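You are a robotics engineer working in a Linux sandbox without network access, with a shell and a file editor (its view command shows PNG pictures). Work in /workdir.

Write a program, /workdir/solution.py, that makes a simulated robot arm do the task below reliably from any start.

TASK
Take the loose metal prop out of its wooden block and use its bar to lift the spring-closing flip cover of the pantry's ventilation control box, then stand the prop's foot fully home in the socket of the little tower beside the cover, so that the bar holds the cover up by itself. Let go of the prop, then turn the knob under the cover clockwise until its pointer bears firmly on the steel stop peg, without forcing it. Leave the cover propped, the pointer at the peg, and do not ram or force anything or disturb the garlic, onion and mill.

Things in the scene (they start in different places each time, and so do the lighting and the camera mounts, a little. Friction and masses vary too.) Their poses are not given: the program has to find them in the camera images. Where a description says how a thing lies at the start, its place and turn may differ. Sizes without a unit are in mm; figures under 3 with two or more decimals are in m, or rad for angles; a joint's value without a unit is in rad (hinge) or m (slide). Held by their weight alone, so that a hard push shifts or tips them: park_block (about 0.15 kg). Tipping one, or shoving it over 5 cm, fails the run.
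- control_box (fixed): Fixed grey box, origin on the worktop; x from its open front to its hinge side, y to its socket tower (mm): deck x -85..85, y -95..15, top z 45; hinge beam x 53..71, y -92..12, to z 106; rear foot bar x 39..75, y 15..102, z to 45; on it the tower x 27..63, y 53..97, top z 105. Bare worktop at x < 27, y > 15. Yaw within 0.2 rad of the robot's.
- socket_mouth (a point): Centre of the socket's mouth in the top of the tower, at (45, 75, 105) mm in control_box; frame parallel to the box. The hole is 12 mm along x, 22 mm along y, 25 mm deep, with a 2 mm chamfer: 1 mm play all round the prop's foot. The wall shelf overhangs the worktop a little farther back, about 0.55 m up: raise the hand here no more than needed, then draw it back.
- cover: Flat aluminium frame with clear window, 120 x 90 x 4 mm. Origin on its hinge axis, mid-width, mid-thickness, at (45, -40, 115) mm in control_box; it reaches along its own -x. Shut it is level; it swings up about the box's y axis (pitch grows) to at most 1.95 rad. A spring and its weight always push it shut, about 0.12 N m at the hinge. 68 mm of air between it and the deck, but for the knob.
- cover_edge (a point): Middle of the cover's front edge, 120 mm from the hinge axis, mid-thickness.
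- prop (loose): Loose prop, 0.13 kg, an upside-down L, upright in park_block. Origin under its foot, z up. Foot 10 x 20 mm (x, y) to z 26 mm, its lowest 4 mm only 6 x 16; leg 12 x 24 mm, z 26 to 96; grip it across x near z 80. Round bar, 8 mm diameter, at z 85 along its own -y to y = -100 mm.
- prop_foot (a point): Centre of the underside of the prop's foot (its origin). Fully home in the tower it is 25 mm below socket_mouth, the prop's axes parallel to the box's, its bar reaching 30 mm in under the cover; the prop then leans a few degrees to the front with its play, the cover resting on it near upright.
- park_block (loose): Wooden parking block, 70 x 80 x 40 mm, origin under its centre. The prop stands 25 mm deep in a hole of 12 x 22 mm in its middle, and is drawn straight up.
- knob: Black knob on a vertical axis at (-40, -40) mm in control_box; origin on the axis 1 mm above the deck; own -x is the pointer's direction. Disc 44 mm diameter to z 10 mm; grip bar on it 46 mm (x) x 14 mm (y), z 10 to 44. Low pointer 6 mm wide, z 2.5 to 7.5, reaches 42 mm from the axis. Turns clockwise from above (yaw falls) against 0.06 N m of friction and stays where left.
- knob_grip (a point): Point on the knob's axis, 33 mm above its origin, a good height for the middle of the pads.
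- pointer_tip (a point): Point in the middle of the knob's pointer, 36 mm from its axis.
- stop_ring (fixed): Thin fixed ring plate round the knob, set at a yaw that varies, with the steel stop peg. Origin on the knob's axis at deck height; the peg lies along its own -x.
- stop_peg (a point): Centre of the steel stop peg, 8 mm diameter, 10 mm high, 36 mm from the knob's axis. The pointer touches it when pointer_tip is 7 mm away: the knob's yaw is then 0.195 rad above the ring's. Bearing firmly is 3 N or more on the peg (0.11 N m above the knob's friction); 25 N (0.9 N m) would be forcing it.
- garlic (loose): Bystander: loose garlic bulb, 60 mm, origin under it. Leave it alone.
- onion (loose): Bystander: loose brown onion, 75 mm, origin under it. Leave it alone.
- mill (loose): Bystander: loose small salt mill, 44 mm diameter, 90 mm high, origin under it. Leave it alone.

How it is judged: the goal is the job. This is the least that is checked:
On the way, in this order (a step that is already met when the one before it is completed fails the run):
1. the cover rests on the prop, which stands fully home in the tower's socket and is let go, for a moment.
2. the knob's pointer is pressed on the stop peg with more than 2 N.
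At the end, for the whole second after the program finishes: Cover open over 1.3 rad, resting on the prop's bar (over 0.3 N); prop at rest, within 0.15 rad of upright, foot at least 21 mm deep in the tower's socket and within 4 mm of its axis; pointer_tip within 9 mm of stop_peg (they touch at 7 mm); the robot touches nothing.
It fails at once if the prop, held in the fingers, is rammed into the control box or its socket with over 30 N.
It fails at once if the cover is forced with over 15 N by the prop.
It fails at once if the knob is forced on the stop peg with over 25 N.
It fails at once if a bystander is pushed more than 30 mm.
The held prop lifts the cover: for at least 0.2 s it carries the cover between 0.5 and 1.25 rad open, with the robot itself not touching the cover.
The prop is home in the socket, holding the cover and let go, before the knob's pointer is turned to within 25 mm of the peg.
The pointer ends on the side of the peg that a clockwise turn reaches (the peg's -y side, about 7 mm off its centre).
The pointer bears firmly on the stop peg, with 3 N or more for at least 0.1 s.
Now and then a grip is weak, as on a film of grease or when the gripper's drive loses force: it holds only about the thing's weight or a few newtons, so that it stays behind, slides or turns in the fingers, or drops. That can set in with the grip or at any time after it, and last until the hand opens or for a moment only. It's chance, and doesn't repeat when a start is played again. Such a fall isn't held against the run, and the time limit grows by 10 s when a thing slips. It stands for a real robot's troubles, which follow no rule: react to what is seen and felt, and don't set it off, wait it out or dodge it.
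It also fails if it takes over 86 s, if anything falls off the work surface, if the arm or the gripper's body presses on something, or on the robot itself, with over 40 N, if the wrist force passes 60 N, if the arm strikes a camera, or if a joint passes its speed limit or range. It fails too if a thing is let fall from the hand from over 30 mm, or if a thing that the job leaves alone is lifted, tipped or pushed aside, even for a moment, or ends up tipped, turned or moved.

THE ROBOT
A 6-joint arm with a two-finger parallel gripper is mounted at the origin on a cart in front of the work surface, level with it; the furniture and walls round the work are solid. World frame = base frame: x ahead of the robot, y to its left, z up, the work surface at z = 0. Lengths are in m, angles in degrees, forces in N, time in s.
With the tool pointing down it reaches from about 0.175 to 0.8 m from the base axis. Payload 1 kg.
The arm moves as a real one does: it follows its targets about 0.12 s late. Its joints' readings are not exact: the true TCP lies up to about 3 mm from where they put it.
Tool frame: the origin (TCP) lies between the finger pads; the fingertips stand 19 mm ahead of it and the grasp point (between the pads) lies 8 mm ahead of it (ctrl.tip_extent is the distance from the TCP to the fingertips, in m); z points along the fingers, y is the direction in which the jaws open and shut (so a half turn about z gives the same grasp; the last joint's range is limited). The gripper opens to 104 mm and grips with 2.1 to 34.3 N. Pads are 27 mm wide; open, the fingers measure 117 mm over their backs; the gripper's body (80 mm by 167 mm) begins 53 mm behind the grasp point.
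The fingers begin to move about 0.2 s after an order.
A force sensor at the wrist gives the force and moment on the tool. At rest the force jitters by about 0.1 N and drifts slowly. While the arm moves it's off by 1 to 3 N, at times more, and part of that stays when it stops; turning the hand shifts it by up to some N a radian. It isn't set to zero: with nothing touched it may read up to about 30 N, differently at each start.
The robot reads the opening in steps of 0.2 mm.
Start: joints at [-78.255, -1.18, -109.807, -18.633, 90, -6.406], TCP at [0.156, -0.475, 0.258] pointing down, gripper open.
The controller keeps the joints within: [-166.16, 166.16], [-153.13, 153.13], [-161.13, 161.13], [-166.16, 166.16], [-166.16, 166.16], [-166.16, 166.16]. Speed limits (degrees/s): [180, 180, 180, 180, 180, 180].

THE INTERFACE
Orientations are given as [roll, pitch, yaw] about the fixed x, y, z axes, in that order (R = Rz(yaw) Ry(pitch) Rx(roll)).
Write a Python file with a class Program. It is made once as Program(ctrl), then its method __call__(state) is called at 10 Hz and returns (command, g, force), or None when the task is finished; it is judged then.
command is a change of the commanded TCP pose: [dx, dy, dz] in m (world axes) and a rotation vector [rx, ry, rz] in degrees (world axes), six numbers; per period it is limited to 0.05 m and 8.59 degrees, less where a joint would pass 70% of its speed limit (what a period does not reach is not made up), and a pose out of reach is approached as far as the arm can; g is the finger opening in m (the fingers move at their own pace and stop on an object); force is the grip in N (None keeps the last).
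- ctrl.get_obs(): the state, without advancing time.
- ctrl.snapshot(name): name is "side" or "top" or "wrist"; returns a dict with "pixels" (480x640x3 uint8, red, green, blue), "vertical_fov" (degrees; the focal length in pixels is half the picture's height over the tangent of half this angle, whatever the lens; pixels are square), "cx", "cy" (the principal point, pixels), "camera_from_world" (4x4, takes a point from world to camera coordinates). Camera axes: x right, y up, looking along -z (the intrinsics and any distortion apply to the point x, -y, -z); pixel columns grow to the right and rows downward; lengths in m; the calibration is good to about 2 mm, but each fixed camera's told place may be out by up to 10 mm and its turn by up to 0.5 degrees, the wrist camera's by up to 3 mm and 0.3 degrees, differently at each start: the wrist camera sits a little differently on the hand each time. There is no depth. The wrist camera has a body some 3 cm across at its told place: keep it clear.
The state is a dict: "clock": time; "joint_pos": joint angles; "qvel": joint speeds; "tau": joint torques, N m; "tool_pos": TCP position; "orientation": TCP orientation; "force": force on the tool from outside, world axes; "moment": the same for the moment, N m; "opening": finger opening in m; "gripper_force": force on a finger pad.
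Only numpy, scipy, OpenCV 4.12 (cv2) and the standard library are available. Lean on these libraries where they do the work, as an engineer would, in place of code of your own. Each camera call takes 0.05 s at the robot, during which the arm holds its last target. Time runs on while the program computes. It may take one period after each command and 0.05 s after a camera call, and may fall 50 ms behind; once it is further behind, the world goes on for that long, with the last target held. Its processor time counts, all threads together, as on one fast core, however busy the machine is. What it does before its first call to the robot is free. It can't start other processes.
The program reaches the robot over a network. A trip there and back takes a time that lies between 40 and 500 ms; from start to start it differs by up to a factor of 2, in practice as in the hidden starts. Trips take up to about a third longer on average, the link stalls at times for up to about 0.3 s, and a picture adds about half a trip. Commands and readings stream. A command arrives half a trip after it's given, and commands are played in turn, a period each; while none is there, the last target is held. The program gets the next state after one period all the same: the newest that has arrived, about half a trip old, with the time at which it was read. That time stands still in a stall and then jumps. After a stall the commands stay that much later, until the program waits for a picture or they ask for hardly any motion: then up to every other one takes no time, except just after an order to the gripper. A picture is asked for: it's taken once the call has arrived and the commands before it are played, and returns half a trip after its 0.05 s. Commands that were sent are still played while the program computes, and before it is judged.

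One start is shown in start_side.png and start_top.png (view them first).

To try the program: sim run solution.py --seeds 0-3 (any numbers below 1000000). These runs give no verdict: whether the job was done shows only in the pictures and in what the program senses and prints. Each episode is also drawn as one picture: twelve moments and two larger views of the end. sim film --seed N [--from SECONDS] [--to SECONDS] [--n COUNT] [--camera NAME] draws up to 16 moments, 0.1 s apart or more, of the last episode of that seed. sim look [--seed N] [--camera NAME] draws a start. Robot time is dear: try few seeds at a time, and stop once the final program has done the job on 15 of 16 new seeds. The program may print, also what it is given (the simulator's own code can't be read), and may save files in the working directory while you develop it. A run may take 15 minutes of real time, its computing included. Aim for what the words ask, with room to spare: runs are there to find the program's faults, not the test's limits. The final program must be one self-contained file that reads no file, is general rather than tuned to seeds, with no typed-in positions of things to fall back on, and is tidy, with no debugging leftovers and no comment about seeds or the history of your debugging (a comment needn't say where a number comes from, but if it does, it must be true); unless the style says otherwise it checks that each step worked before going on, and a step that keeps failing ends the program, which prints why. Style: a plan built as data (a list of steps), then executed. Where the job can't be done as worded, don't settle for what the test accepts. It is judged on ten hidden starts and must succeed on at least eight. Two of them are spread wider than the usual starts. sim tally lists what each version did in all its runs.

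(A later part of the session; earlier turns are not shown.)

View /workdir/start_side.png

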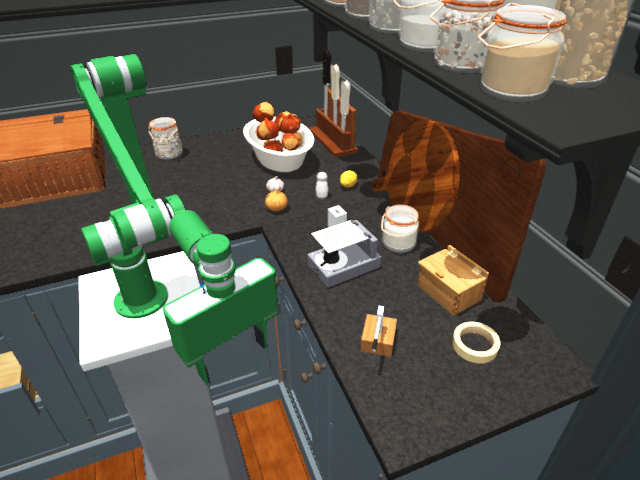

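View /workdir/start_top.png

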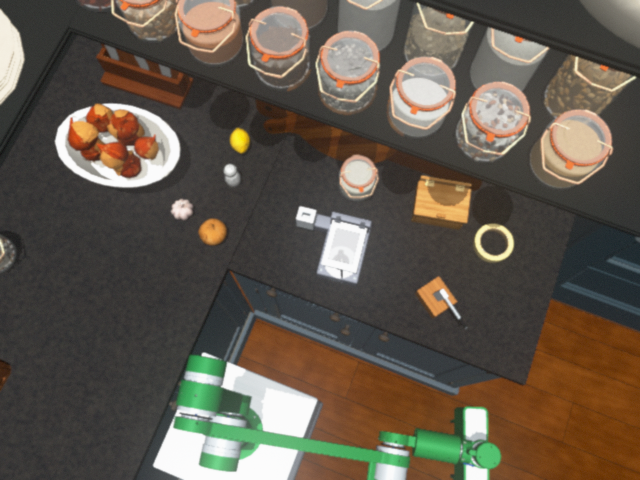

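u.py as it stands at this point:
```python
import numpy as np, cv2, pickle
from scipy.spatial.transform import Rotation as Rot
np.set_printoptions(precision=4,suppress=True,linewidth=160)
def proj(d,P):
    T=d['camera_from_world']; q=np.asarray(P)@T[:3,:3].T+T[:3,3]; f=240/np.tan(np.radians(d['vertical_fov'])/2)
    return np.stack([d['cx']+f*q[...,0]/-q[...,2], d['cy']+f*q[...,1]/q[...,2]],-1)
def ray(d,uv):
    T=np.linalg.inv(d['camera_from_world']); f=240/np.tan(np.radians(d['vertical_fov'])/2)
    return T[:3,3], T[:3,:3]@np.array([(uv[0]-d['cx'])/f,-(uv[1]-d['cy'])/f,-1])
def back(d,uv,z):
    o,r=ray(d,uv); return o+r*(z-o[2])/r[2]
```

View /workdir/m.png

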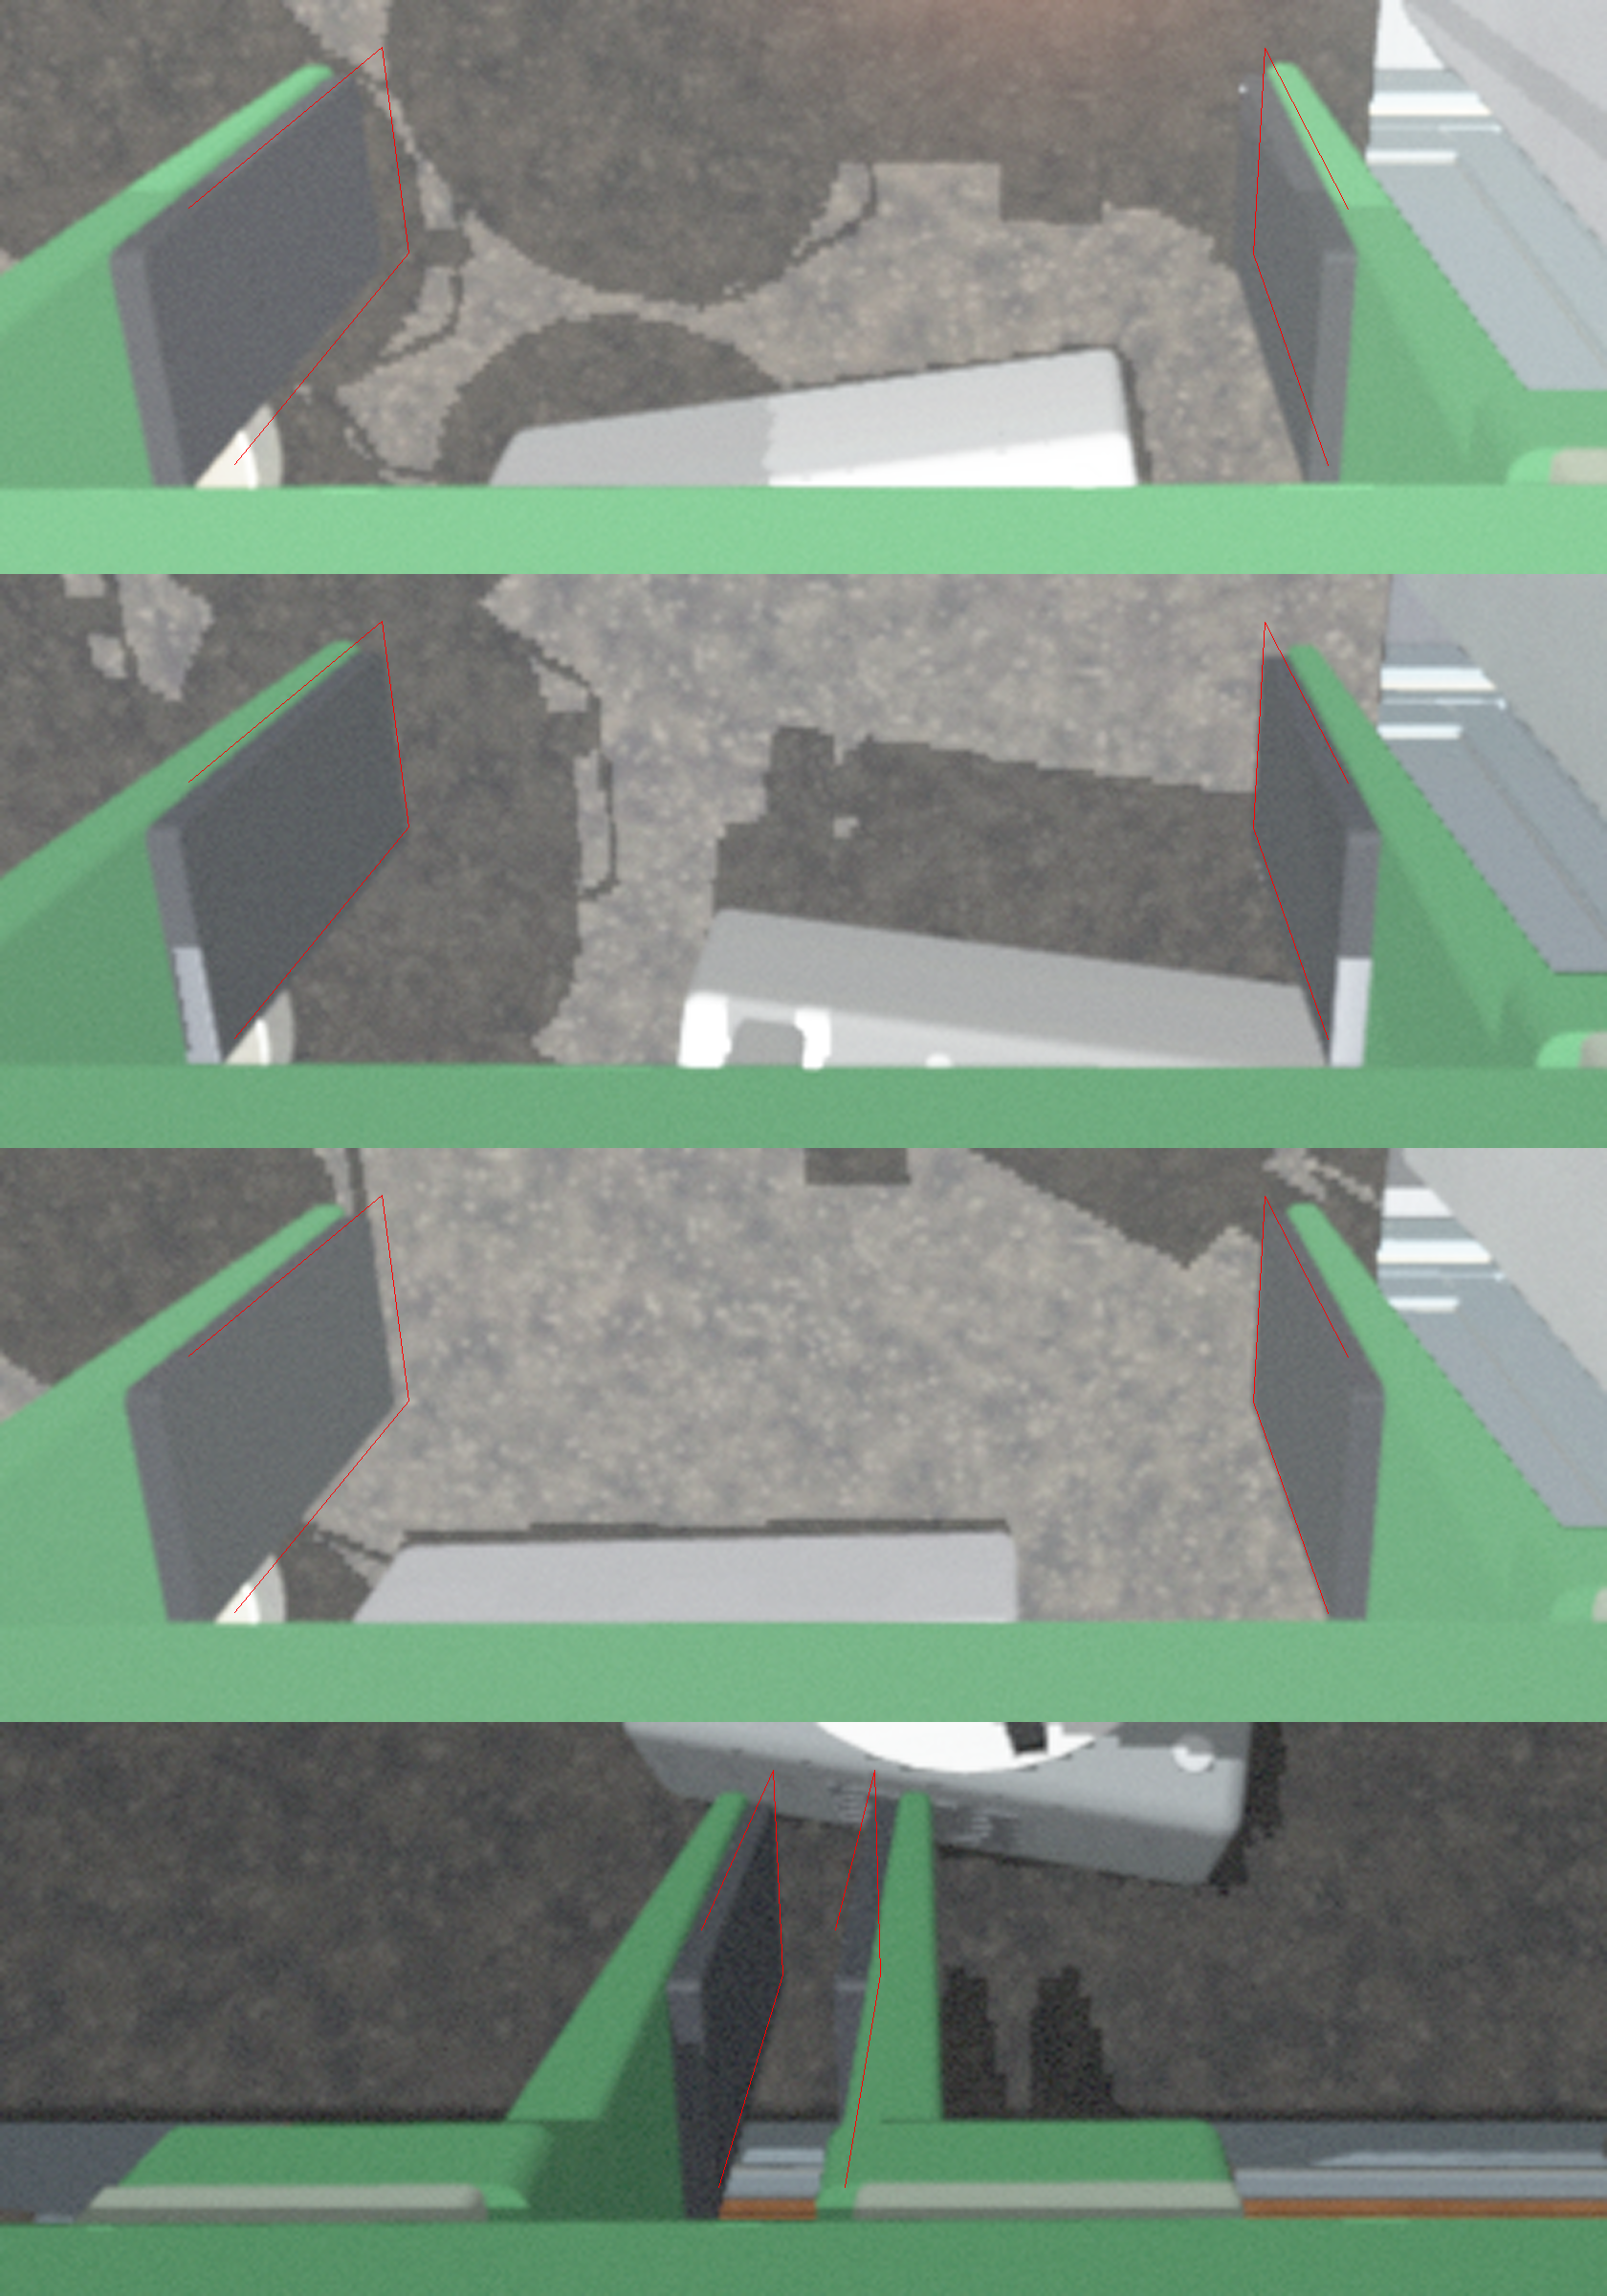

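```bash
cd /workdir; python3 -c "
from u import *
import itertools
o=pickle.load(open('d/p0.pkl','rb'));s=pickle.load(open('d/p1.pkl','rb'))[1]
ims=[]
for d,st,k in [(o['side'],o['st'],3),(o['top'],o['st'],4),(s[0][2],s[0][1],5),(s[2][2],s[2][1],5),(s[4][2],s[4][1],5),(s[5][2],s[5][1],5)]:
    R=Rot.from_euler('xyz',st['orientation'],degrees=True).as_matrix();p=st['tool_pos']
    c=proj(d,p+R@[0,0,-.1]);h=330//k
    M=np.array([[k,0,330-k*c[0]],[0,k,330-k*c[1]]]);im=cv2.warpAffine(d['pixels'][...,::-1].copy(),M,(660,660),flags=cv2.INTER_CUBIC)
    P=lambda X:tuple((proj(d,R@X+p)*k+M[:,2]).round().astype(int))
    V=list(itertools.product((-.04,.012),(-.0835,.0835),(-.14,-.045)))
    for a,b in itertools.combinations(V,2):
        if sum(x!=y for x,y in zip(a,b))==1: cv2.line(im,P(a),P(b),(0,0,255))
    for X in [(0,.055,.019),(0,-.055,.019),(0,0,-.24),(.0715,.0206,-.128)]: cv2.circle(im,P(X),4,(255,0,255),-1)
    ims.append(im)
cv2.imwrite('m.png',np.vstack([np.hstack(ims[:3]),np.hstack(ims[3:])]))"
```

View /workdir/m.png

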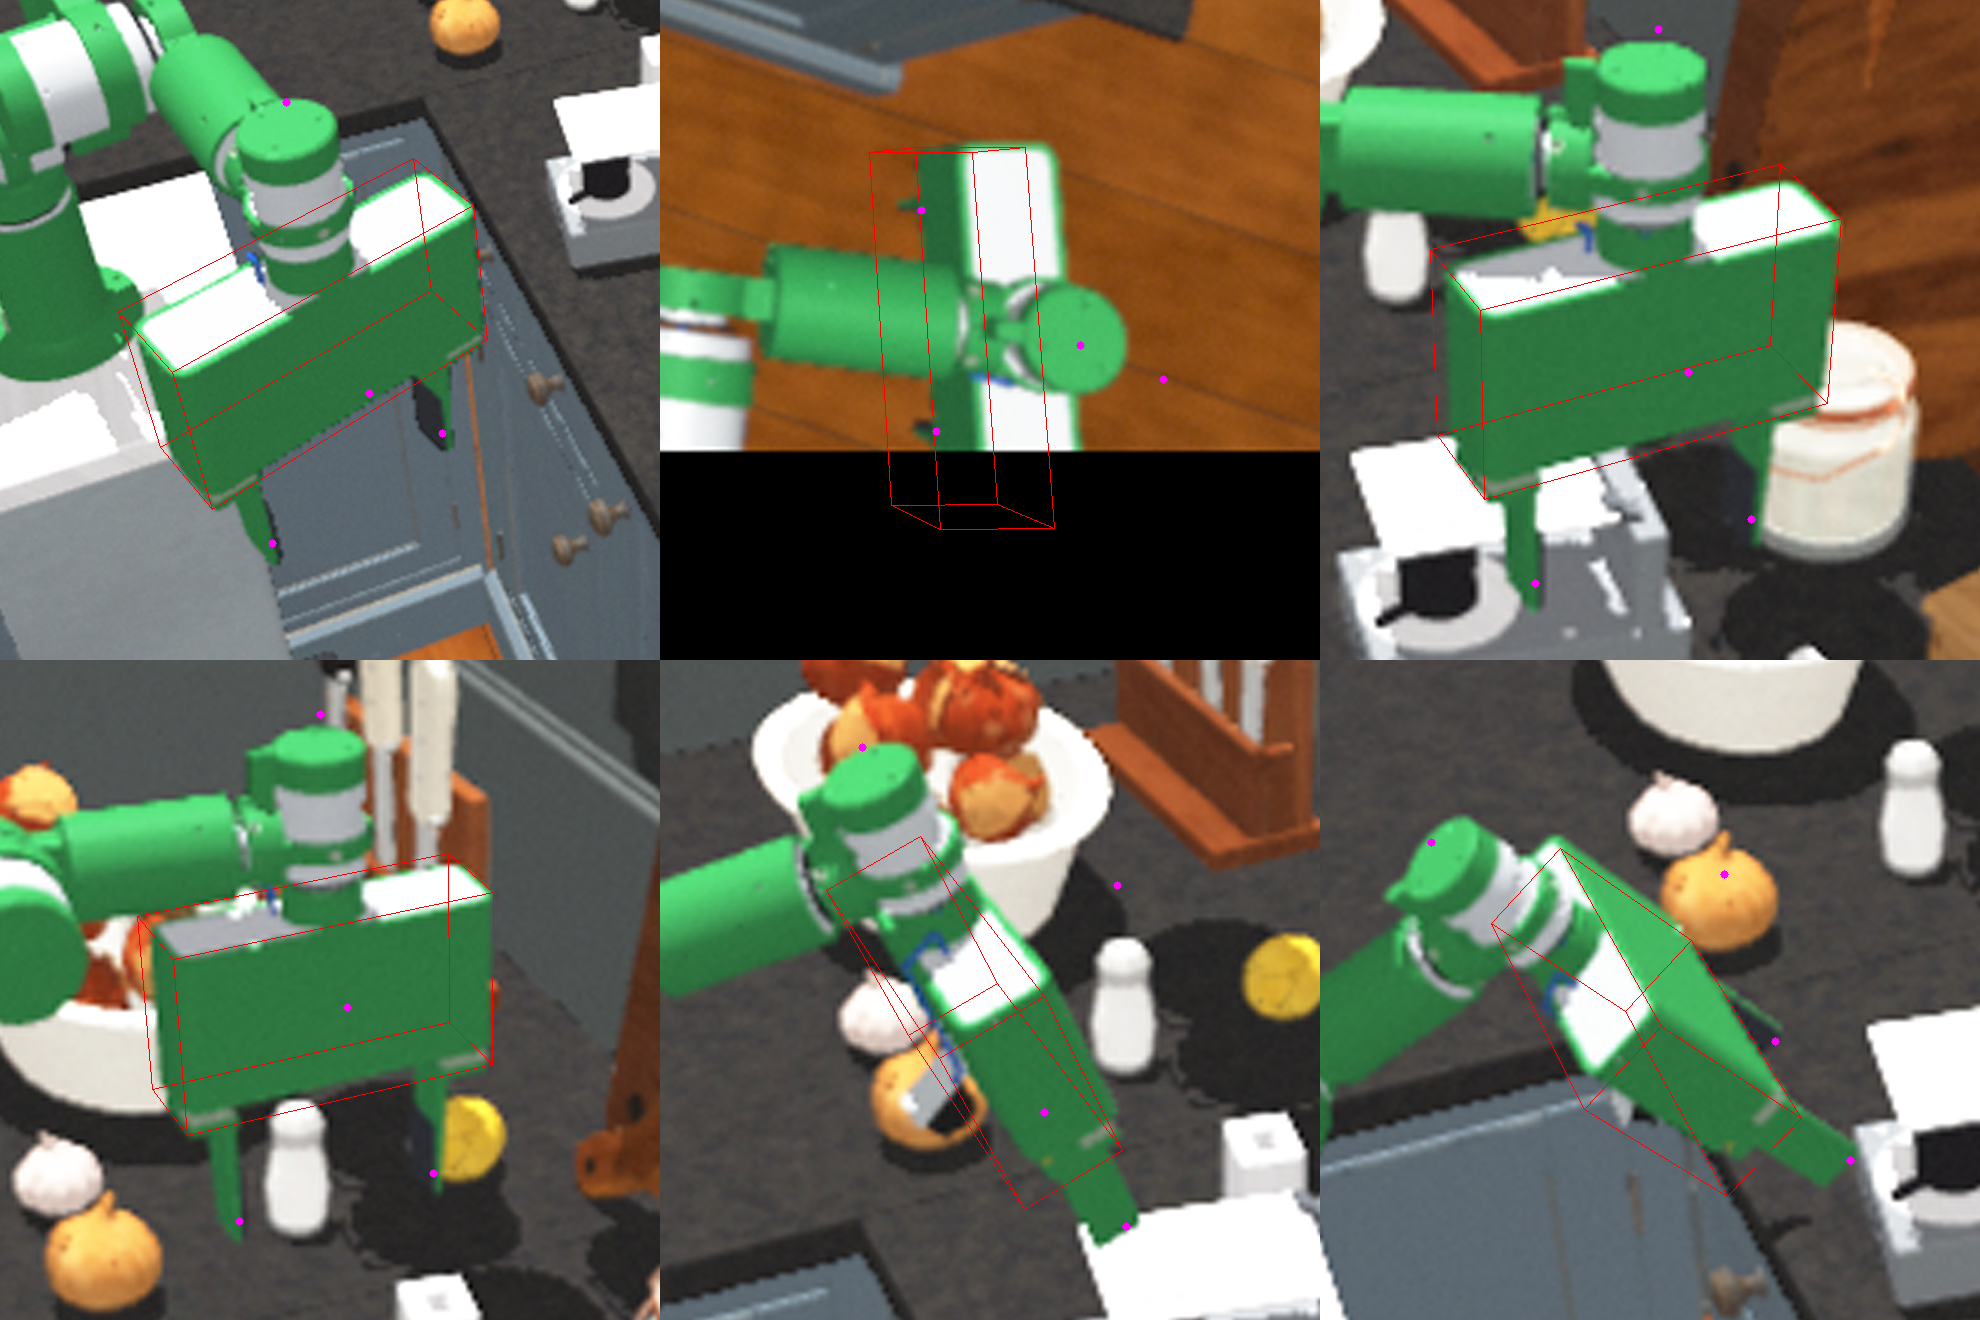

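```bash
cd /workdir; cat > vis.py <<'E'
import itertools
from dataclasses import dataclass

import cv2
import numpy as np
from scipy.spatial.transform import Rotation

cv2.setNumThreads(1)
MM = 1e-3
DEG = np.pi / 180


# ---------------------------------------------------------------- poses

def pose(x=0.0, y=0.0, z=0.0, roll=0.0, pitch=0.0, yaw=0.0):
    T = np.eye(4)
    T[:3, :3] = Rotation.from_euler("xyz", [roll, pitch, yaw]).as_matrix()
    T[:3, 3] = x, y, z
    return T


def shifted(T, offset):
    """T moved by an offset in world axes."""
    moved = T.copy()
    moved[:3, 3] += offset
    return moved


def apply(T, points):
    return np.asarray(points) @ T[:3, :3].T + T[:3, 3]


def yaw_of(T):
    return np.arctan2(T[1, 0], T[0, 0])


def rotvec(R):
    return Rotation.from_matrix(R[:3, :3]).as_rotvec()


def wrap(angle, period=2 * np.pi):
    return (angle + period / 2) % period - period / 2


inv = np.linalg.inv


# ---------------------------------------------------------------- shapes

class Shape:
    """Boxes (x0, x1, y0, y1, z0, z1 in mm) whose edges are looked for, and boxes that only hide."""

    def __init__(self, boxes, hiding=(), spacing=3.0):
        self.solids = np.array([*boxes, *hiding], float).reshape(-1, 3, 2) * MM
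        points, tangents = [np.zeros((0, 3))], [np.zeros((0, 3))]
        for box, axis in itertools.product(self.solids[:len(boxes)], range(3)):
            low, high = box[axis]
            count = int((high - low) / (spacing * MM))
            others = [k for k in range(3) if k != axis]
            for corner in itertools.product(*box[others]):
                edge = np.zeros((count, 3))
                edge[:, axis] = np.linspace(low, high, count + 2)[1:-1]
                edge[:, others] = corner
                points.append(edge)
                tangents.append(np.tile(np.eye(3)[axis], (count, 1)))
        self.points, self.tangents = np.vstack(points), np.vstack(tangents)

    def outline(self, eye):
        """Edge points and their tangents as seen from eye, all in the shape's frame."""
        seen = ~self.hides(self.points, eye)
        return self.points[seen], self.tangents[seen]

    def hides(self, points, eye):
        inner = self.solids + np.array([0.1, -0.1]) * MM
        rays = eye - points + 1e-12
        cuts = (inner[None] - points[:, None, :, None]) / rays[:, None, :, None]
        enter, leave = cuts.min(3).max(2), cuts.max(3).min(2)
        return ((enter < leave) & (leave > 0) & (enter < 1)).any(1)


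class PropShape(Shape):
    """The prop: leg and foot, plus the round bar with the dark sleeve on its end."""

    def __init__(self):
        super().__init__([(-6, 6, -12, 12, 26, 96), (-5, 5, -10, 10, 4, 26), (-3, 3, -8, 8, 0, 4)],
                         hiding=[(-3.3, 3.3, -100, -12, 81.7, 88.3)], spacing=2.0)

    def outline(self, eye):
        radius, height = 4 * MM, 85 * MM
        facing = np.arctan2(eye[2] - height, eye[0])
        along = np.arange(-98, -13, 2.0) * MM
        across = facing + np.linspace(-0.9, 0.9, 7)
        samples = [(y, facing + side * np.pi / 2, True) for y in along for side in (-1, 1)]
        samples += [(y * MM, angle, False) for y in (-100, SLEEVE_START) for angle in across]
        y, angle, lengthwise = np.array(samples).T
        cos, sin = np.cos(angle), np.sin(angle)
        points = np.column_stack([radius * cos, y, height + radius * sin])
        tangents = np.where(lengthwise[:, None], [0, 1, 0], np.column_stack([-sin, 0 * y, cos]))
        seen = ~Shape([], hiding=[(-6, 6, -12, 12, 26, 96)]).hides(points, eye)
        leg_points, leg_tangents = super().outline(eye)
        return np.vstack([points[seen], leg_points]), np.vstack([tangents[seen], leg_tangents])


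SLEEVE_START = -68
TOWER = [(27, 63, 53, 97, 45, 105), (39, 51, 64, 86, 104.9, 105)]
BOX_BODY = [(-85, 85, -95, 15, 0, 45), (53, 71, -92, 12, 45, 106), (39, 75, 15, 102, 0, 45)]
SHUT_BOX = Shape(TOWER + [(-75, 45, -85, 5, 113, 117)], hiding=BOX_BODY)
BLOCK = Shape([(-35, 35, -40, 40, 0, 40)])
PROP = PropShape()
PARKED = pose(z=15 * MM)


def hand_shape(opening):
    half = opening / 2 / MM
    return Shape([], hiding=[(-15, 15, half - 0.5, half + 10, -60, 20), (-15, 15, -half - 10, 0.5 - half, -60, 20),
                             (-22, 22, -90, 90, -135, -55)])


# ---------------------------------------------------------------- vision

@dataclass
class Fit:
    pose: np.ndarray
    support: float      # share of the expected edge points that were found where the pose puts them


class View:
    """One picture with its calibration. Camera axes here: x right, y down, z ahead."""

    def __init__(self, snapshot):
        self.rgb = snapshot["pixels"]
        self.size = np.array(self.rgb.shape[1::-1])
        self.focal = self.size[1] / 2 / np.tan(snapshot["vertical_fov"] * DEG / 2)
        self.centre = np.array([snapshot["cx"], snapshot["cy"]])
        self.camera = inv(snapshot["camera_from_world"]) @ np.diag([1.0, -1.0, -1.0, 1.0])
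        self.tone = cv2.GaussianBlur(np.sqrt(self.rgb.astype(np.float32) / 255), (0, 0), 0.7)
        self.in_front = []      # (shape, pose) of what hides things in every use of this view
        self._edge_maps = None

    @property
    def eye(self):
        return self.camera[:3, 3]

    def project(self, points):
        local = (np.asarray(points) - self.eye) @ self.camera[:3, :3]
        return self.centre + self.focal * local[..., :2] / np.maximum(local[..., 2:], 1e-3)

    def sample(self, image, pixels):
        pixels = pixels.astype(np.float32)
        return cv2.remap(image, pixels[..., 0], pixels[..., 1], cv2.INTER_LINEAR, borderMode=cv2.BORDER_REPLICATE)

    def outline(self, shape, T, others=()):
        """World points of the shape's visible edges at pose T, and their normals in the picture."""
        points, tangents = shape.outline(apply(inv(T), self.eye))
        points, tangents = apply(T, points), tangents @ T[:3, :3].T
        pixels = self.project(points)
        direction = self.project(points + tangents * MM) - pixels
        length = np.linalg.norm(direction, axis=1)
        seen = (pixels > 4).all(1) & (pixels < self.size - 5).all(1) & (length > 0.05)
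        for other, T_other in [*self.in_front, *others]:
            back = inv(T_other)
            seen &= ~other.hides(apply(back, points), apply(back, self.eye))
        return points[seen], direction[seen][:, ::-1] * [1, -1] / length[seen, None]

    def edge_maps(self):
        """Edge strength across each of eight directions, saturated and slightly spread."""
        if self._edge_maps is None:
            gx, gy = (cv2.Sobel(self.tone, cv2.CV_32F, dx, 1 - dx, scale=1 / 8) for dx in (1, 0))
            strength = [cv2.transform(np.abs(cv2.addWeighted(gx, np.cos(a), gy, np.sin(a), 0)), np.full((1, 3), 1 / 3))
                        for a in np.arange(8) * np.pi / 8]
            self._edge_maps = np.stack([
                cv2.GaussianBlur(np.clip((strength[k] - strength[k - 4]) / 0.03, 0, 1), (0, 0), 1.2) for k in range(8)])
        return self._edge_maps

    def search(self, parts, poses, offsets):
        """Best of the poses, each tried at all world offsets. parts: (shape, pose in the group's frame)."""
        maps, best = self.edge_maps(), (-1.0, None)
        for T in poses:
            placed = [(shape, T @ local) for shape, local in parts]
            outlines = [self.outline(*part, [p for p in placed if p is not part]) for part in placed]
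            points, normals = (np.vstack(column)[::2] for column in zip(*outlines))
            direction = np.round(np.arctan2(normals[:, 1], normals[:, 0]) / (np.pi / 8)).astype(int) % 8
            pixels = np.clip(np.round(self.project(points + offsets[:, None])), 0, self.size - 1).astype(int)
            scores = maps[direction, pixels[..., 1], pixels[..., 0]].sum(1) / (len(points) + 20)
            if scores.max() > best[0]:
                best = scores.max(), shifted(T, offsets[scores.argmax()])
        return best

    def find_edges(self, pixels, normals, reach):
        """Distance along each normal to the most likely edge, and whether there is one."""
        steps = np.arange(-reach - 1, reach + 1.1, 0.5)
        lines = pixels[:, None] + steps[None, :, None] * normals[:, None]
        along = normals[:, None, ::-1] * [1, -1]
        profile = sum(self.sample(self.tone, lines + k * along) for k in (-1, 0, 1)) / 3
        slope = np.linalg.norm(profile[:, 2:] - profile[:, :-2], axis=2)
        before, here, after = slope[:, :-2], slope[:, 1:-1], slope[:, 2:]
        merit = (here >= before) * (here > after) * (here > 0.015) * np.minimum(here, 0.1)
        merit = merit * np.exp(-(steps[2:-2] / reach) ** 2)
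        pick = np.arange(len(pixels)), merit.argmax(1)
        fine = (before - after)[pick] / np.minimum(2 * (before - 2 * here + after)[pick], -1e-9)
        return steps[2:-2][pick[1]] + 0.5 * np.clip(fine, -1, 1), merit[pick] > 0

    def refine(self, shape, start, spread, others=(), expected=None):
        """Fit the shape's edges to the picture. spread: how far the pose may differ from the expected one,
        along and about its own axes."""
        T = start
        expected = start if expected is None else expected
        stiffness = 1 / np.asarray(spread) ** 2
        for reach in (5, 4, 3, 2, 2):
            points, normals = self.outline(shape, T, others)
            if len(points) < 20:
                return Fit(T, 0.0)
            pixels = self.project(points)
            gap, found = self.find_edges(pixels, normals, reach)
            motions = [np.broadcast_to(axis, points.shape) for axis in T[:3, :3].T]
            motions += [np.cross(axis, points - T[:3, 3]) for axis in T[:3, :3].T]
            J = np.column_stack([((self.project(points + 1e-5 * m) - pixels) * normals).sum(1) / 1e-5 for m in motions])
            away = inv(expected) @ T
            away = np.r_[away[:3, 3], rotvec(away)]
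            step = np.zeros(6)
            for scale in np.geomspace(reach / 2, 0.5, 5):
                weight = 0.5 * found / (1 + ((gap - J @ step) / scale) ** 2) ** 2
                step = np.linalg.solve(J.T * weight @ J + np.diag(stiffness), J.T * weight @ gap - stiffness * away)
            T = T @ pose(*step)
        return Fit(T, float(np.mean(found & (np.abs(gap - J @ step) < 1.0))))

    def rectify(self, xs, ys, z):
        """The picture laid on the level plane at height z; rows follow xs and columns ys."""
        x, y = np.meshgrid(xs, ys, indexing="ij")
        return self.sample(self.rgb, self.project(np.dstack([x, y, np.full_like(x, z)]))).astype(np.float32)


def grid(*axes):
    return np.array(list(itertools.product(*axes)), float)


def span(half, step):
    return np.arange(-round(half / step), round(half / step) + 1) * step


def level_offsets(half, step):
    return grid(span(half, step), span(half, step), [0])


CELL = 2.5 * MM
SURVEY_X, SURVEY_Y = np.arange(0.28, 0.82, CELL), np.arange(-0.62, 0.55, CELL)


def match_plan(image, patches, half, yaws, count):
    """The best few places (x, y, yaw) where a rectified picture looks like patches (x0, x1, y0, y1 in mm, value)."""
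    x, y = np.meshgrid(span(half, CELL) / MM, span(half, CELL) / MM, indexing="ij")
    scores = []
    for yaw in yaws:
        u, v = x * np.cos(yaw) + y * np.sin(yaw), y * np.cos(yaw) - x * np.sin(yaw)
        template = np.zeros(x.shape, np.float32)
        for x0, x1, y0, y1, value in patches:
            template[(u > x0) & (u < x1) & (v > y0) & (v < y1)] = value
        scores.append(cv2.matchTemplate(image, template, cv2.TM_CCOEFF_NORMED))
    scores, places = np.array(scores), []
    for _ in range(count):
        k, i, j = np.unravel_index(scores.argmax(), scores.shape)
        places.append((SURVEY_X[i] + half, SURVEY_Y[j] + half, yaws[k]))
        scores[:, max(i - 20, 0):i + 20, max(j - 20, 0):j + 20] = -1
    return places


def survey_box(top):
    """Rough pose of the shut control box: a pale cover with the tower's top beside it."""
    pale = np.sqrt(top.rectify(SURVEY_X, SURVEY_Y, 0.11).min(2))
    patches = [(-95, 70, -95, 15, 0.6), (30, 65, 15, 55, 0.5), (-75, 45, -85, 5, 1), (27, 63, 53, 97, 1)]
    tries = [top.search([(SHUT_BOX, np.eye(4))], [pose(x, y, yaw=yaw + d) for d in span(0.1, 0.05)],
                        level_offsets(10 * MM, CELL))
             for x, y, yaw in match_plan(pale, patches, 0.12, span(0.4, 0.1), 2)]
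    return max(tries, key=lambda t: t[0])


def survey_block(top):
    """Rough pose of the parking block: an orange square with the prop's bar reaching out from it."""
    plan = top.rectify(SURVEY_X, SURVEY_Y, 0.04)
    orange = np.clip((plan[..., 0] - plan[..., 2]) / (plan[..., 0] + 30), 0.05, 0.4)
    tries = [top.search([(BLOCK, np.eye(4)), (PROP, PARKED)],
                        [pose(x, y, yaw=yaw + d + k * np.pi / 2) for d in span(0.16, 0.08) for k in (-1, 0, 1)],
                        level_offsets(10 * MM, CELL))
             for x, y, yaw in match_plan(orange, [(-38, 38, -41, 41, 1)], 0.065, span(0.75, 0.15), 3)]
    return max(tries, key=lambda t: t[0])


def fingertip_pixels(view, guesses):
    """The topmost points of the two green fingers near where they are expected, or None."""
    tips = []
    for u, v in np.round(guesses).astype(int):
        patch = view.rgb[v - 20:v + 20, u - 22:u + 22].astype(np.float32)
        green = patch[..., 1] - np.maximum(patch[..., 0], patch[..., 2])
        mask = green > 0.22 * patch[..., 1] + 4
        mask = cv2.morphologyEx(mask.astype(np.uint8), cv2.MORPH_OPEN, np.ones((2, 2), np.uint8), anchor=(0, 0))
        rows = np.flatnonzero(mask.sum(1) >= 3)
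        if len(rows) < 8 or rows[0] < 3:
            return None
        first = rows[0]
        cover = np.clip(green / np.median(green[first + 1:first + 6][mask[first + 1:first + 6] > 0]), 0, 1)
        cover *= cv2.dilate(mask, np.ones((5, 5), np.uint8))
        widths = cover.sum(1)
        top = first + 2.5 - widths[first - 2:first + 3].sum() / widths[first + 2]
        band = cover * np.clip(2 - np.abs(np.arange(40) - top - 3), 0, 1)[:, None]
        tips.append((u - 22 + band.sum(0) @ np.arange(44) / band.sum(), v - 20 + top))
    return np.array(tips)
E
cat > t1.py <<'E'
from vis import *
import pickle,glob,time
np.set_printoptions(precision=4,suppress=True,linewidth=160)
def tool(st): return pose(*st['tool_pos'],*np.radians(st['orientation']))
def draw(v,items,k=2):
    im=cv2.resize(v.rgb[...,::-1],None,fx=k,fy=k,interpolation=cv2.INTER_CUBIC)
    for sh,T,oth in items:
        for p in v.project(v.outline(sh,T,oth)[0]): cv2.circle(im,tuple(((p+.5)*k-.5).round().astype(int)),1,(0,0,255),-1)
    return im
def show(T): return np.r_[T[:3,3]*1000,Rotation.from_matrix(T[:3,:3]).as_euler('xyz',degrees=True)].round(1)
if __name__=='__main__':
  data=[(pickle.load(open('d/p0.pkl','rb'))['top'],[pickle.load(open('d/p1.pkl','rb'))[1][i] for i in (0,2,4,1,3)])]
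  for f in sorted(glob.glob('d/p2_*')):
    s=pickle.load(open(f,'rb'))[1]; data.append((s[0][2],s[1:]))
  ims=[]
  for top,sh in data:
    t=time.process_time();v=View(top);sb,B=survey_box(v);sk,K=survey_block(v);print('TOP',round(sb,2),show(B),round(sk,2),show(K),time.process_time()-t)
    row=[]
    for i,(d,st,_) in enumerate(sh):
        v=View(d);H=tool(st);v.in_front=[(hand_shape(st['opening']),H)]
        g=v.project(apply(H,np.array([[11,-55,19],[11,55,19]])*MM));tp=fingertip_pixels(v,g);print('   tips',(tp-g).ravel().round(2),g.ravel().round(1))
        t=time.process_time()
        if i in(0,3):
            s,T=v.search([(BLOCK,np.eye(4)),(PROP,PARKED)],[K@pose(yaw=a) for a in span(.12,.04)],level_offsets(.02,.002))
            fb=v.refine(BLOCK,T,[.01,.01,.002,.003,.003,.1],[(PROP,T@PARKED)])
            fp=v.refine(PROP,fb.pose@PARKED,[.001,.001,.0005,.05,.05,.05],[(BLOCK,fb.pose)])
            print('  blk',round(s,2),show(fb.pose),round(fb.support,2),'prop',show(inv(fb.pose)@fp.pose),round(fp.support,2),time.process_time()-t)
            im=draw(v,[(BLOCK,fb.pose,[(PROP,fp.pose)]),(PROP,fp.pose,[(BLOCK,fb.pose)])])
        else:
            s,T=v.search([(SHUT_BOX,np.eye(4))],[B@pose(yaw=a) for a in span(.06,.02)],level_offsets(.02,.002))
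            f=v.refine(SHUT_BOX,T,[.01,.01,.003,.003,.003,.1]);print('  box',round(s,2),show(f.pose),round(f.support,2),time.process_time()-t)
            im=draw(v,[(SHUT_BOX,f.pose,[])])
        if i<2: row.append(im[0:800,200:1000])
    ims.append(np.vstack(row))
  cv2.imwrite('m.png',np.hstack(ims[:3]))
E
python3 t1.py
```

View /workdir/m.png

```text
TOP 0.62 [520.  -45.    0.    0.    0.  -11.5] 0.55 [ 585.  -265.     0.     0.     0.     8.6] 0.37945235499999996
   tips [-7.16  0.71  6.02  0.03] [153.2 287.3 396.6 287.5]
  blk 0.36 [ 581.  -260.1    2.7    0.    -0.    10.1] 0.99 prop [ 0.4 -0.7 14.9  1.8  0.5 -2.4] 0.48 0.15849745100000012
   tips [-7.61  1.01  5.94  0.05] [153.3 287.3 396.7 287.5]
  box 0.67 [516.1 -40.9   1.5  -0.   -0.  -10.2] 0.83 0.14021707599999989
   tips [-7.83  1.21  5.97  0.16] [153.2 287.1 396.6 287.3]
  box 0.67 [513.8 -43.    1.3   0.1   0.  -10.1] 0.74 0.14132264100000036
   tips [-7.25  0.92  5.97  0.19] [153.3 287.1 396.7 287.3]
  blk 0.41 [ 580.7 -259.6    2.9   -0.    -0.    10. ] 0.86 prop [-0.2  0.  15.  -0.   0.4 -1.4] 0.43 0.1749039619999997
   tips [-7.38  1.1   5.96  0.22] [153.3 287.1 396.7 287.3]
  box 0.57 [516.2 -40.4   1.    0.   -0.1 -10.2] 0.82 0.1261080609999996
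TOP 0.6 [502.5  37.5   0.    0.    0.    8.6] 0.53 [ 490.  -237.5    0.     0.     0.    17.2] 0.36567058799999996
   tips [-13.65  -0.32  -1.1   -1.31] [153.2 287.1 396.7 287.3]
  blk 0.37 [ 500.7 -247.8    3.5    0.    -0.    17.2] 1.0 prop [-0.  -0.1 15.   0.5 -0.3 -0.6] 0.48 0.14675238499999965
   tips [-13.64  -0.4   -0.99  -1.18] [153.3 287.1 396.7 287.4]
  box 0.56 [514.4  28.7   0.9   0.   -0.1   9. ] 0.91 0.12004015999999984
   tips [-13.49  -0.32  -0.8   -1.36] [153.2 287.1 396.6 287.3]
  box 0.61 [510.3  29.7   0.3   0.2  -0.1   9.1] 0.76 0.13777098999999993
TOP 0.61 [495.   25.    0.    0.    0.   -8.6] 0.54 [ 592.5 -257.5    0.     0.     0.     0. ] 0.2549850870000001
   tips [-6.53  0.31  4.42  0.95] [153.2 287.1 396.7 287.3]
  blk 0.41 [ 582.2 -256.6    1.3    0.    -0.    -1.2] 0.96 prop [ 0.1  1.1 15.   5.2  0.8 -0.5] 0.76 0.132384638
   tips [-6.59  0.25  4.45  0.95] [153.3 287.1 396.7 287.4]
  box 0.7 [484.8  24.9  -0.3  -0.1   0.   -8.8] 0.86 0.09804829599999998
   tips [-7.24  0.93  4.01  0.64] [153.2 287.1 396.7 287.3]
  box 0.62 [484.   22.1  -1.4   0.1  -0.1  -8.9] 0.75 0.109155157
TOP 0.63 [555.   20.    0.    0.    0.    2.9] 0.49 [ 510.  -267.5    0.     0.     0.    -8.6] 0.31976563499999955
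   tips [-10.28  -2.59   4.34  -3.33] [153.2 287.1 396.7 287.3]
  blk 0.35 [ 512.3 -257.     4.1   -0.    -0.    -8.8] 1.0 prop [ 0.2 -0.3 15.1  1.3 -0.5 -0.2] 0.59 0.09965326600000068
   tips [-10.38  -2.6    4.53  -2.92] [153.3 287.1 396.7 287.4]
  box 0.55 [555.4  29.9   1.1   0.   -0.    1.4] 0.87 0.09457132899999987
   tips [-10.44  -2.61   4.52  -3.33] [153.2 287.1 396.6 287.3]
  box 0.68 [554.2  29.9   2.1   0.1  -0.1   1.6] 0.76 0.10978146799999955
TOP 0.6 [535.   20.    0.    0.    0.   -8.6] 0.51 [ 420.  -155.     0.     0.     0.     9.2] 0.22065573499999935
   tips [-6.84 -5.87  3.1  -5.87] [153.3 287.1 396.7 287.3]
  blk 0.51 [ 432.  -156.5    0.6    0.     0.     3.7] 1.0 prop [-0.2 -0.3 15.   1.  -0.7  1.8] 0.61 0.11157005899999994
   tips [-7.   -6.04  2.76 -7.15] [153.3 287.3 396.7 287.5]
  box 0.55 [546.5  21.5  -1.7   0.   -0.   -8.7] 0.89 0.11429957200000018
   tips [-6.77 -6.15  3.12 -6.  ] [153.2 287.1 396.6 287.3]
  box 0.65 [546.9  22.   -0.9   0.1  -0.1  -8.8] 0.74 0.1276483009999998
TOP 0.62 [545.   50.    0.    0.    0.   -5.7] 0.51 [ 517.5 -360.     0.     0.     0.   -17.2] 0.25390759099999993
   tips [-6.39 -9.2   5.22 -8.97] [153.2 287.1 396.7 287.3]
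  blk 0.44 [ 521.7 -357.6    1.7   -0.    -0.   -17.7] 0.78 prop [-0.3  0.1 15.  -1.9 -0.1 -0.4] 0.35 0.13105488800000042
   tips [-7.01 -8.99  5.26 -9.1 ] [153.3 287.1 396.7 287.4]
  box 0.58 [547.   51.8  -1.5   0.   -0.   -4.9] 0.9 0.12169593499999998
   tips [-6.44 -9.29  5.21 -9.42] [153.2 287.1 396.6 287.3]
  box 0.62 [551.6  53.8  -1.    0.    0.   -4.7] 0.62 0.13027214800000042
```

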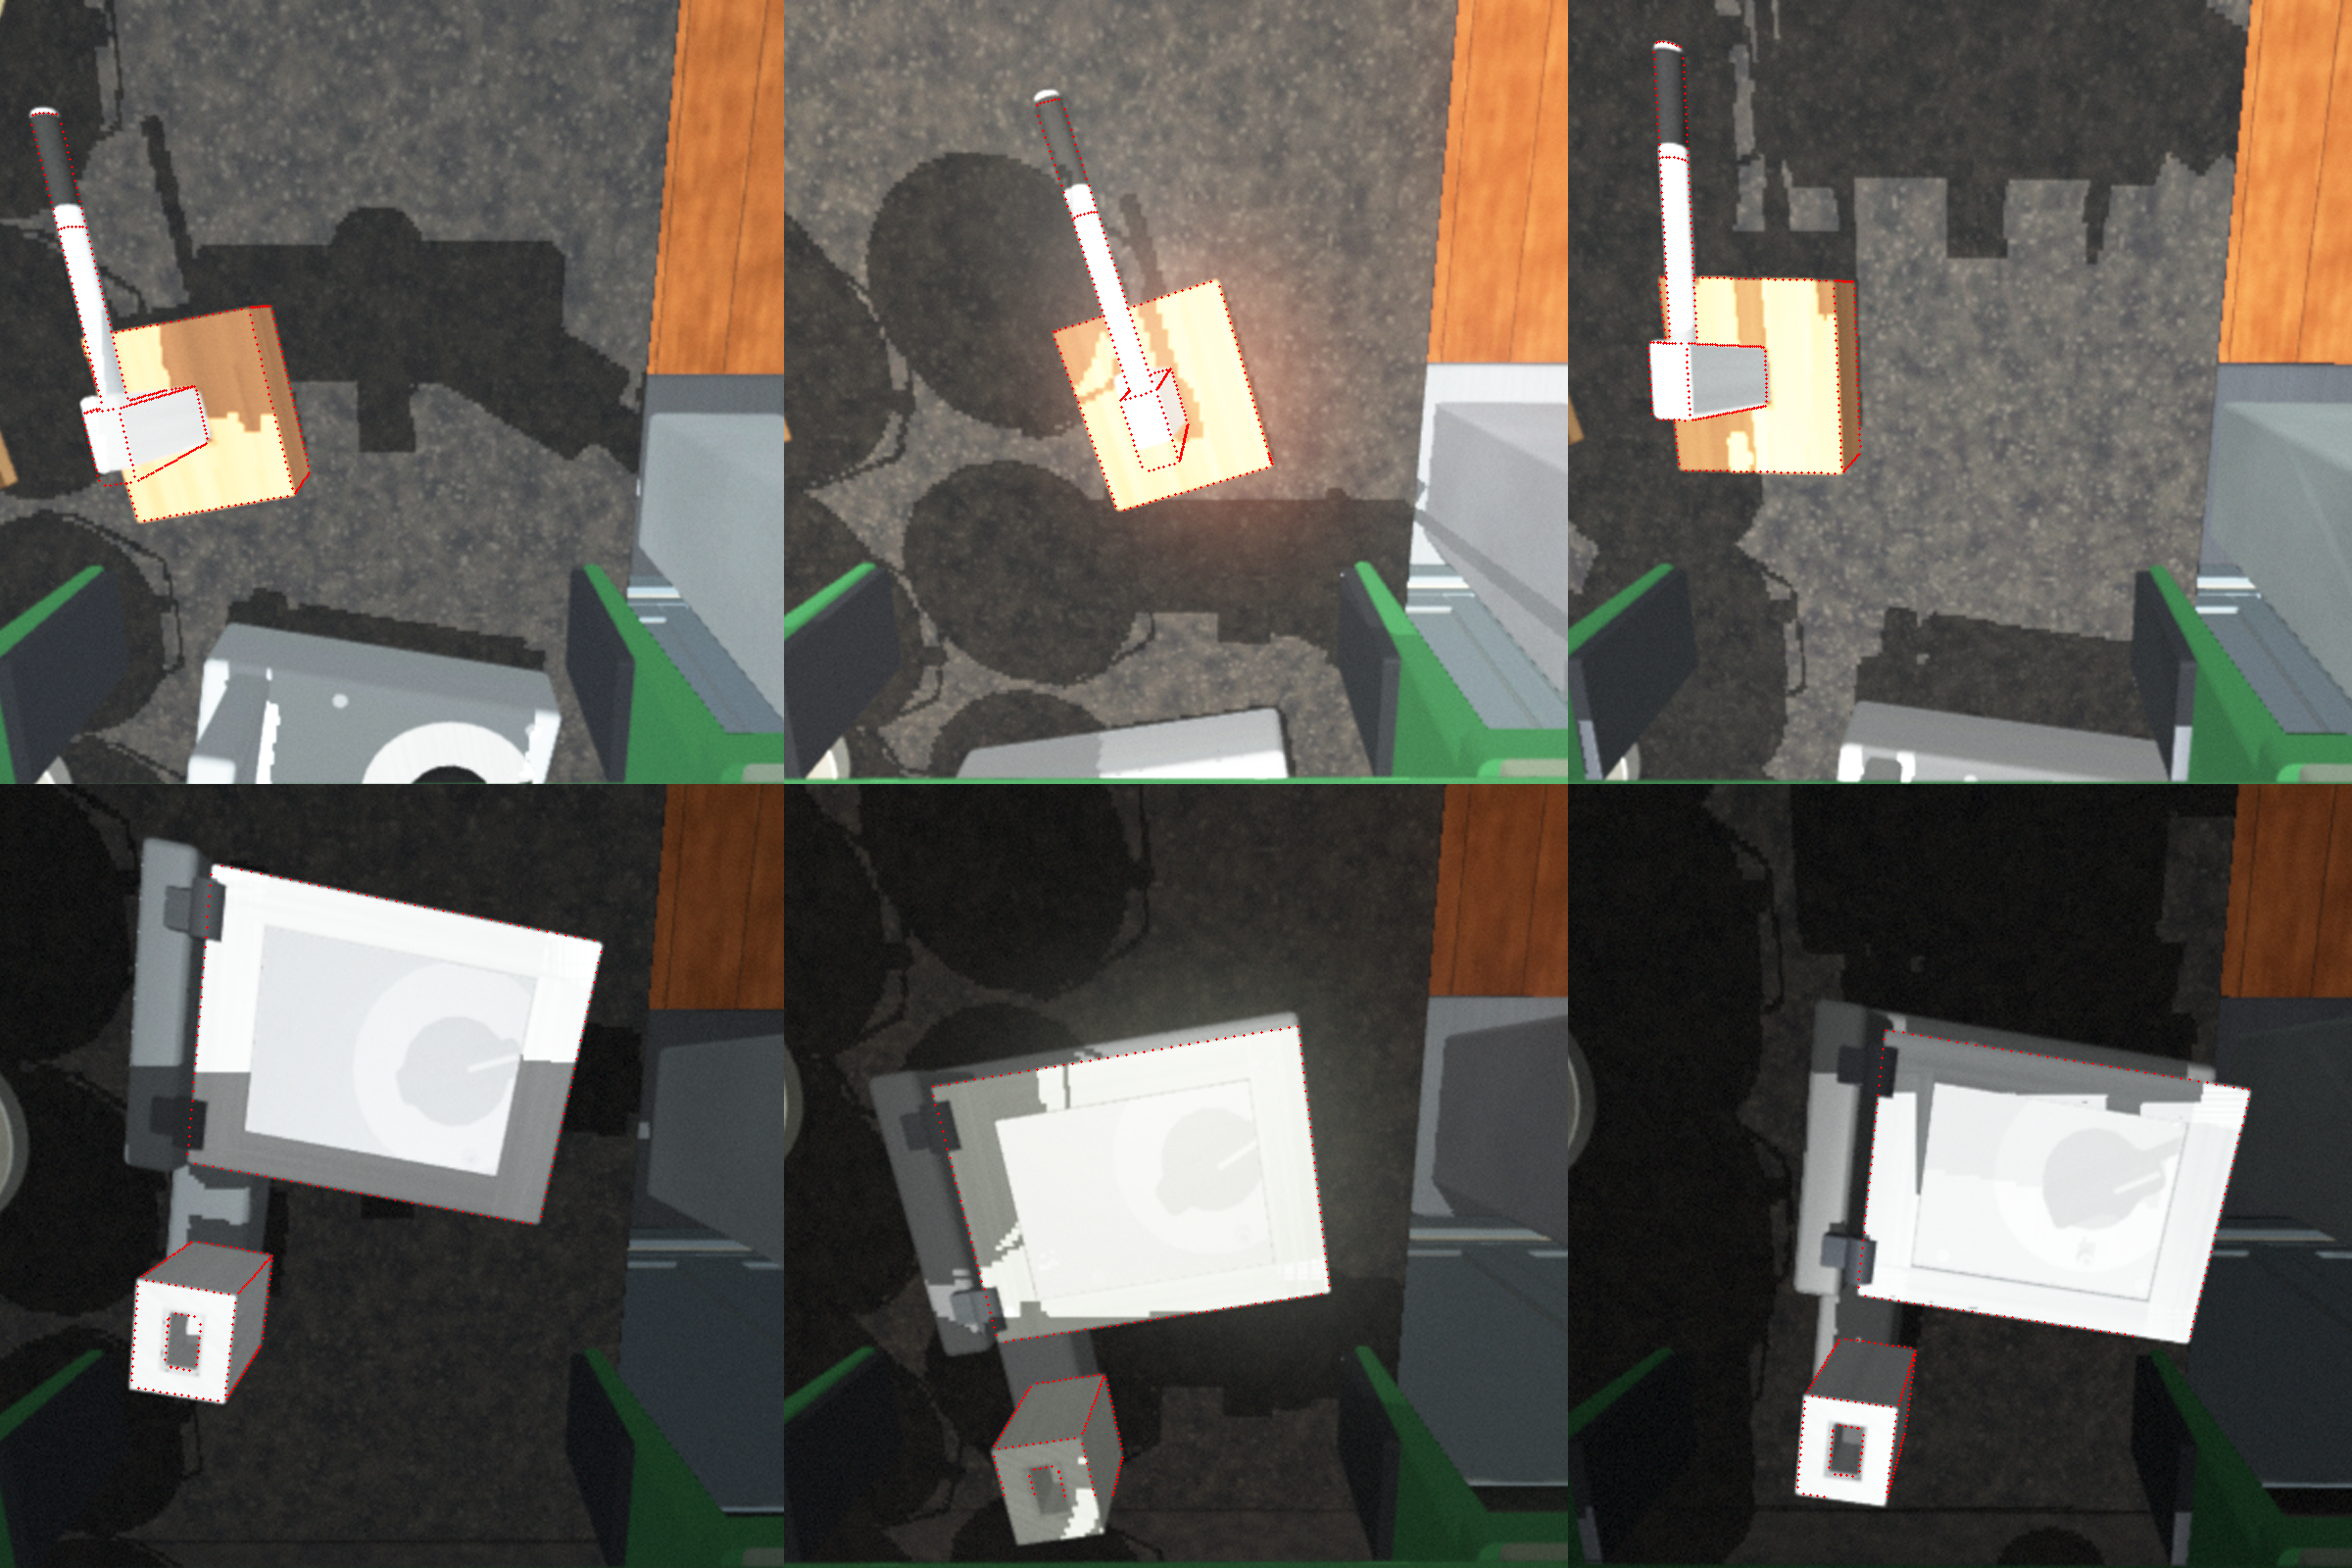

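```bash
cd /workdir; for s in $(seq 100 147); do sim look --seed $s --camera wrist; done | awk '{print $2}' > looks.txt; cat > t2.py <<'E'
from t1 import *
o=pickle.load(open('d/p0.pkl','rb'));d=dict(o['wrist']);H=tool(o['st'])
R=[]
for f in open('looks.txt').read().split():
    d['pixels']=cv2.imread(f)[...,::-1].copy();v=View(d)
    R.append(fingertip_pixels(v,np.array([[145,285],[400,285]])))
R=np.array(R);print(R.reshape(-1,4).std(0),R.mean(0),(R.max(0)+R.min(0))/2,R.max(0)-R.min(0))
C=inv(H)@v.camera;print(C)
for uv in R.mean(0):
    r=C[:3,:3]@np.r_[(uv-v.centre)/v.focal,1];print(C[:3,3]+r*(.019-C[2,3])/r[2])
E
python3 t2.py; sim tally
```

```text
[3.0669 3.3714 3.1736 3.2973] [[144.856  283.8379]
 [400.5117 284.3152]] [[143.1865 284.0295]
 [399.8103 285.1759]] [[16.3241 13.0078]
 [14.8176 13.4735]]
[[ 0.0011 -0.963  -0.2695  0.0715]
 [ 1.      0.0011  0.0003  0.0206]
 [-0.     -0.2695  0.963  -0.1283]
 [ 0.      0.      0.      1.    ]]
[ 0.0126 -0.0586  0.019 ]
[0.0125 0.0566 0.019 ]
version 1, p0.py: 1 runs, on seeds 0; peak wrist force 0 N, highest fall 0 mm, largest shift of a thing to be left alone 0 mm
version 2, p1.py: 1 runs, on seeds 0; peak wrist force 1 N, highest fall 0 mm, largest shift of a thing to be left alone 0 mm
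version 3, p2.py: 5 runs, on seeds 1-5; peak wrist force 2 N, highest fall 0 mm, largest shift of a thing to be left alone 0 mm
The program as it stands hasn't run.
```

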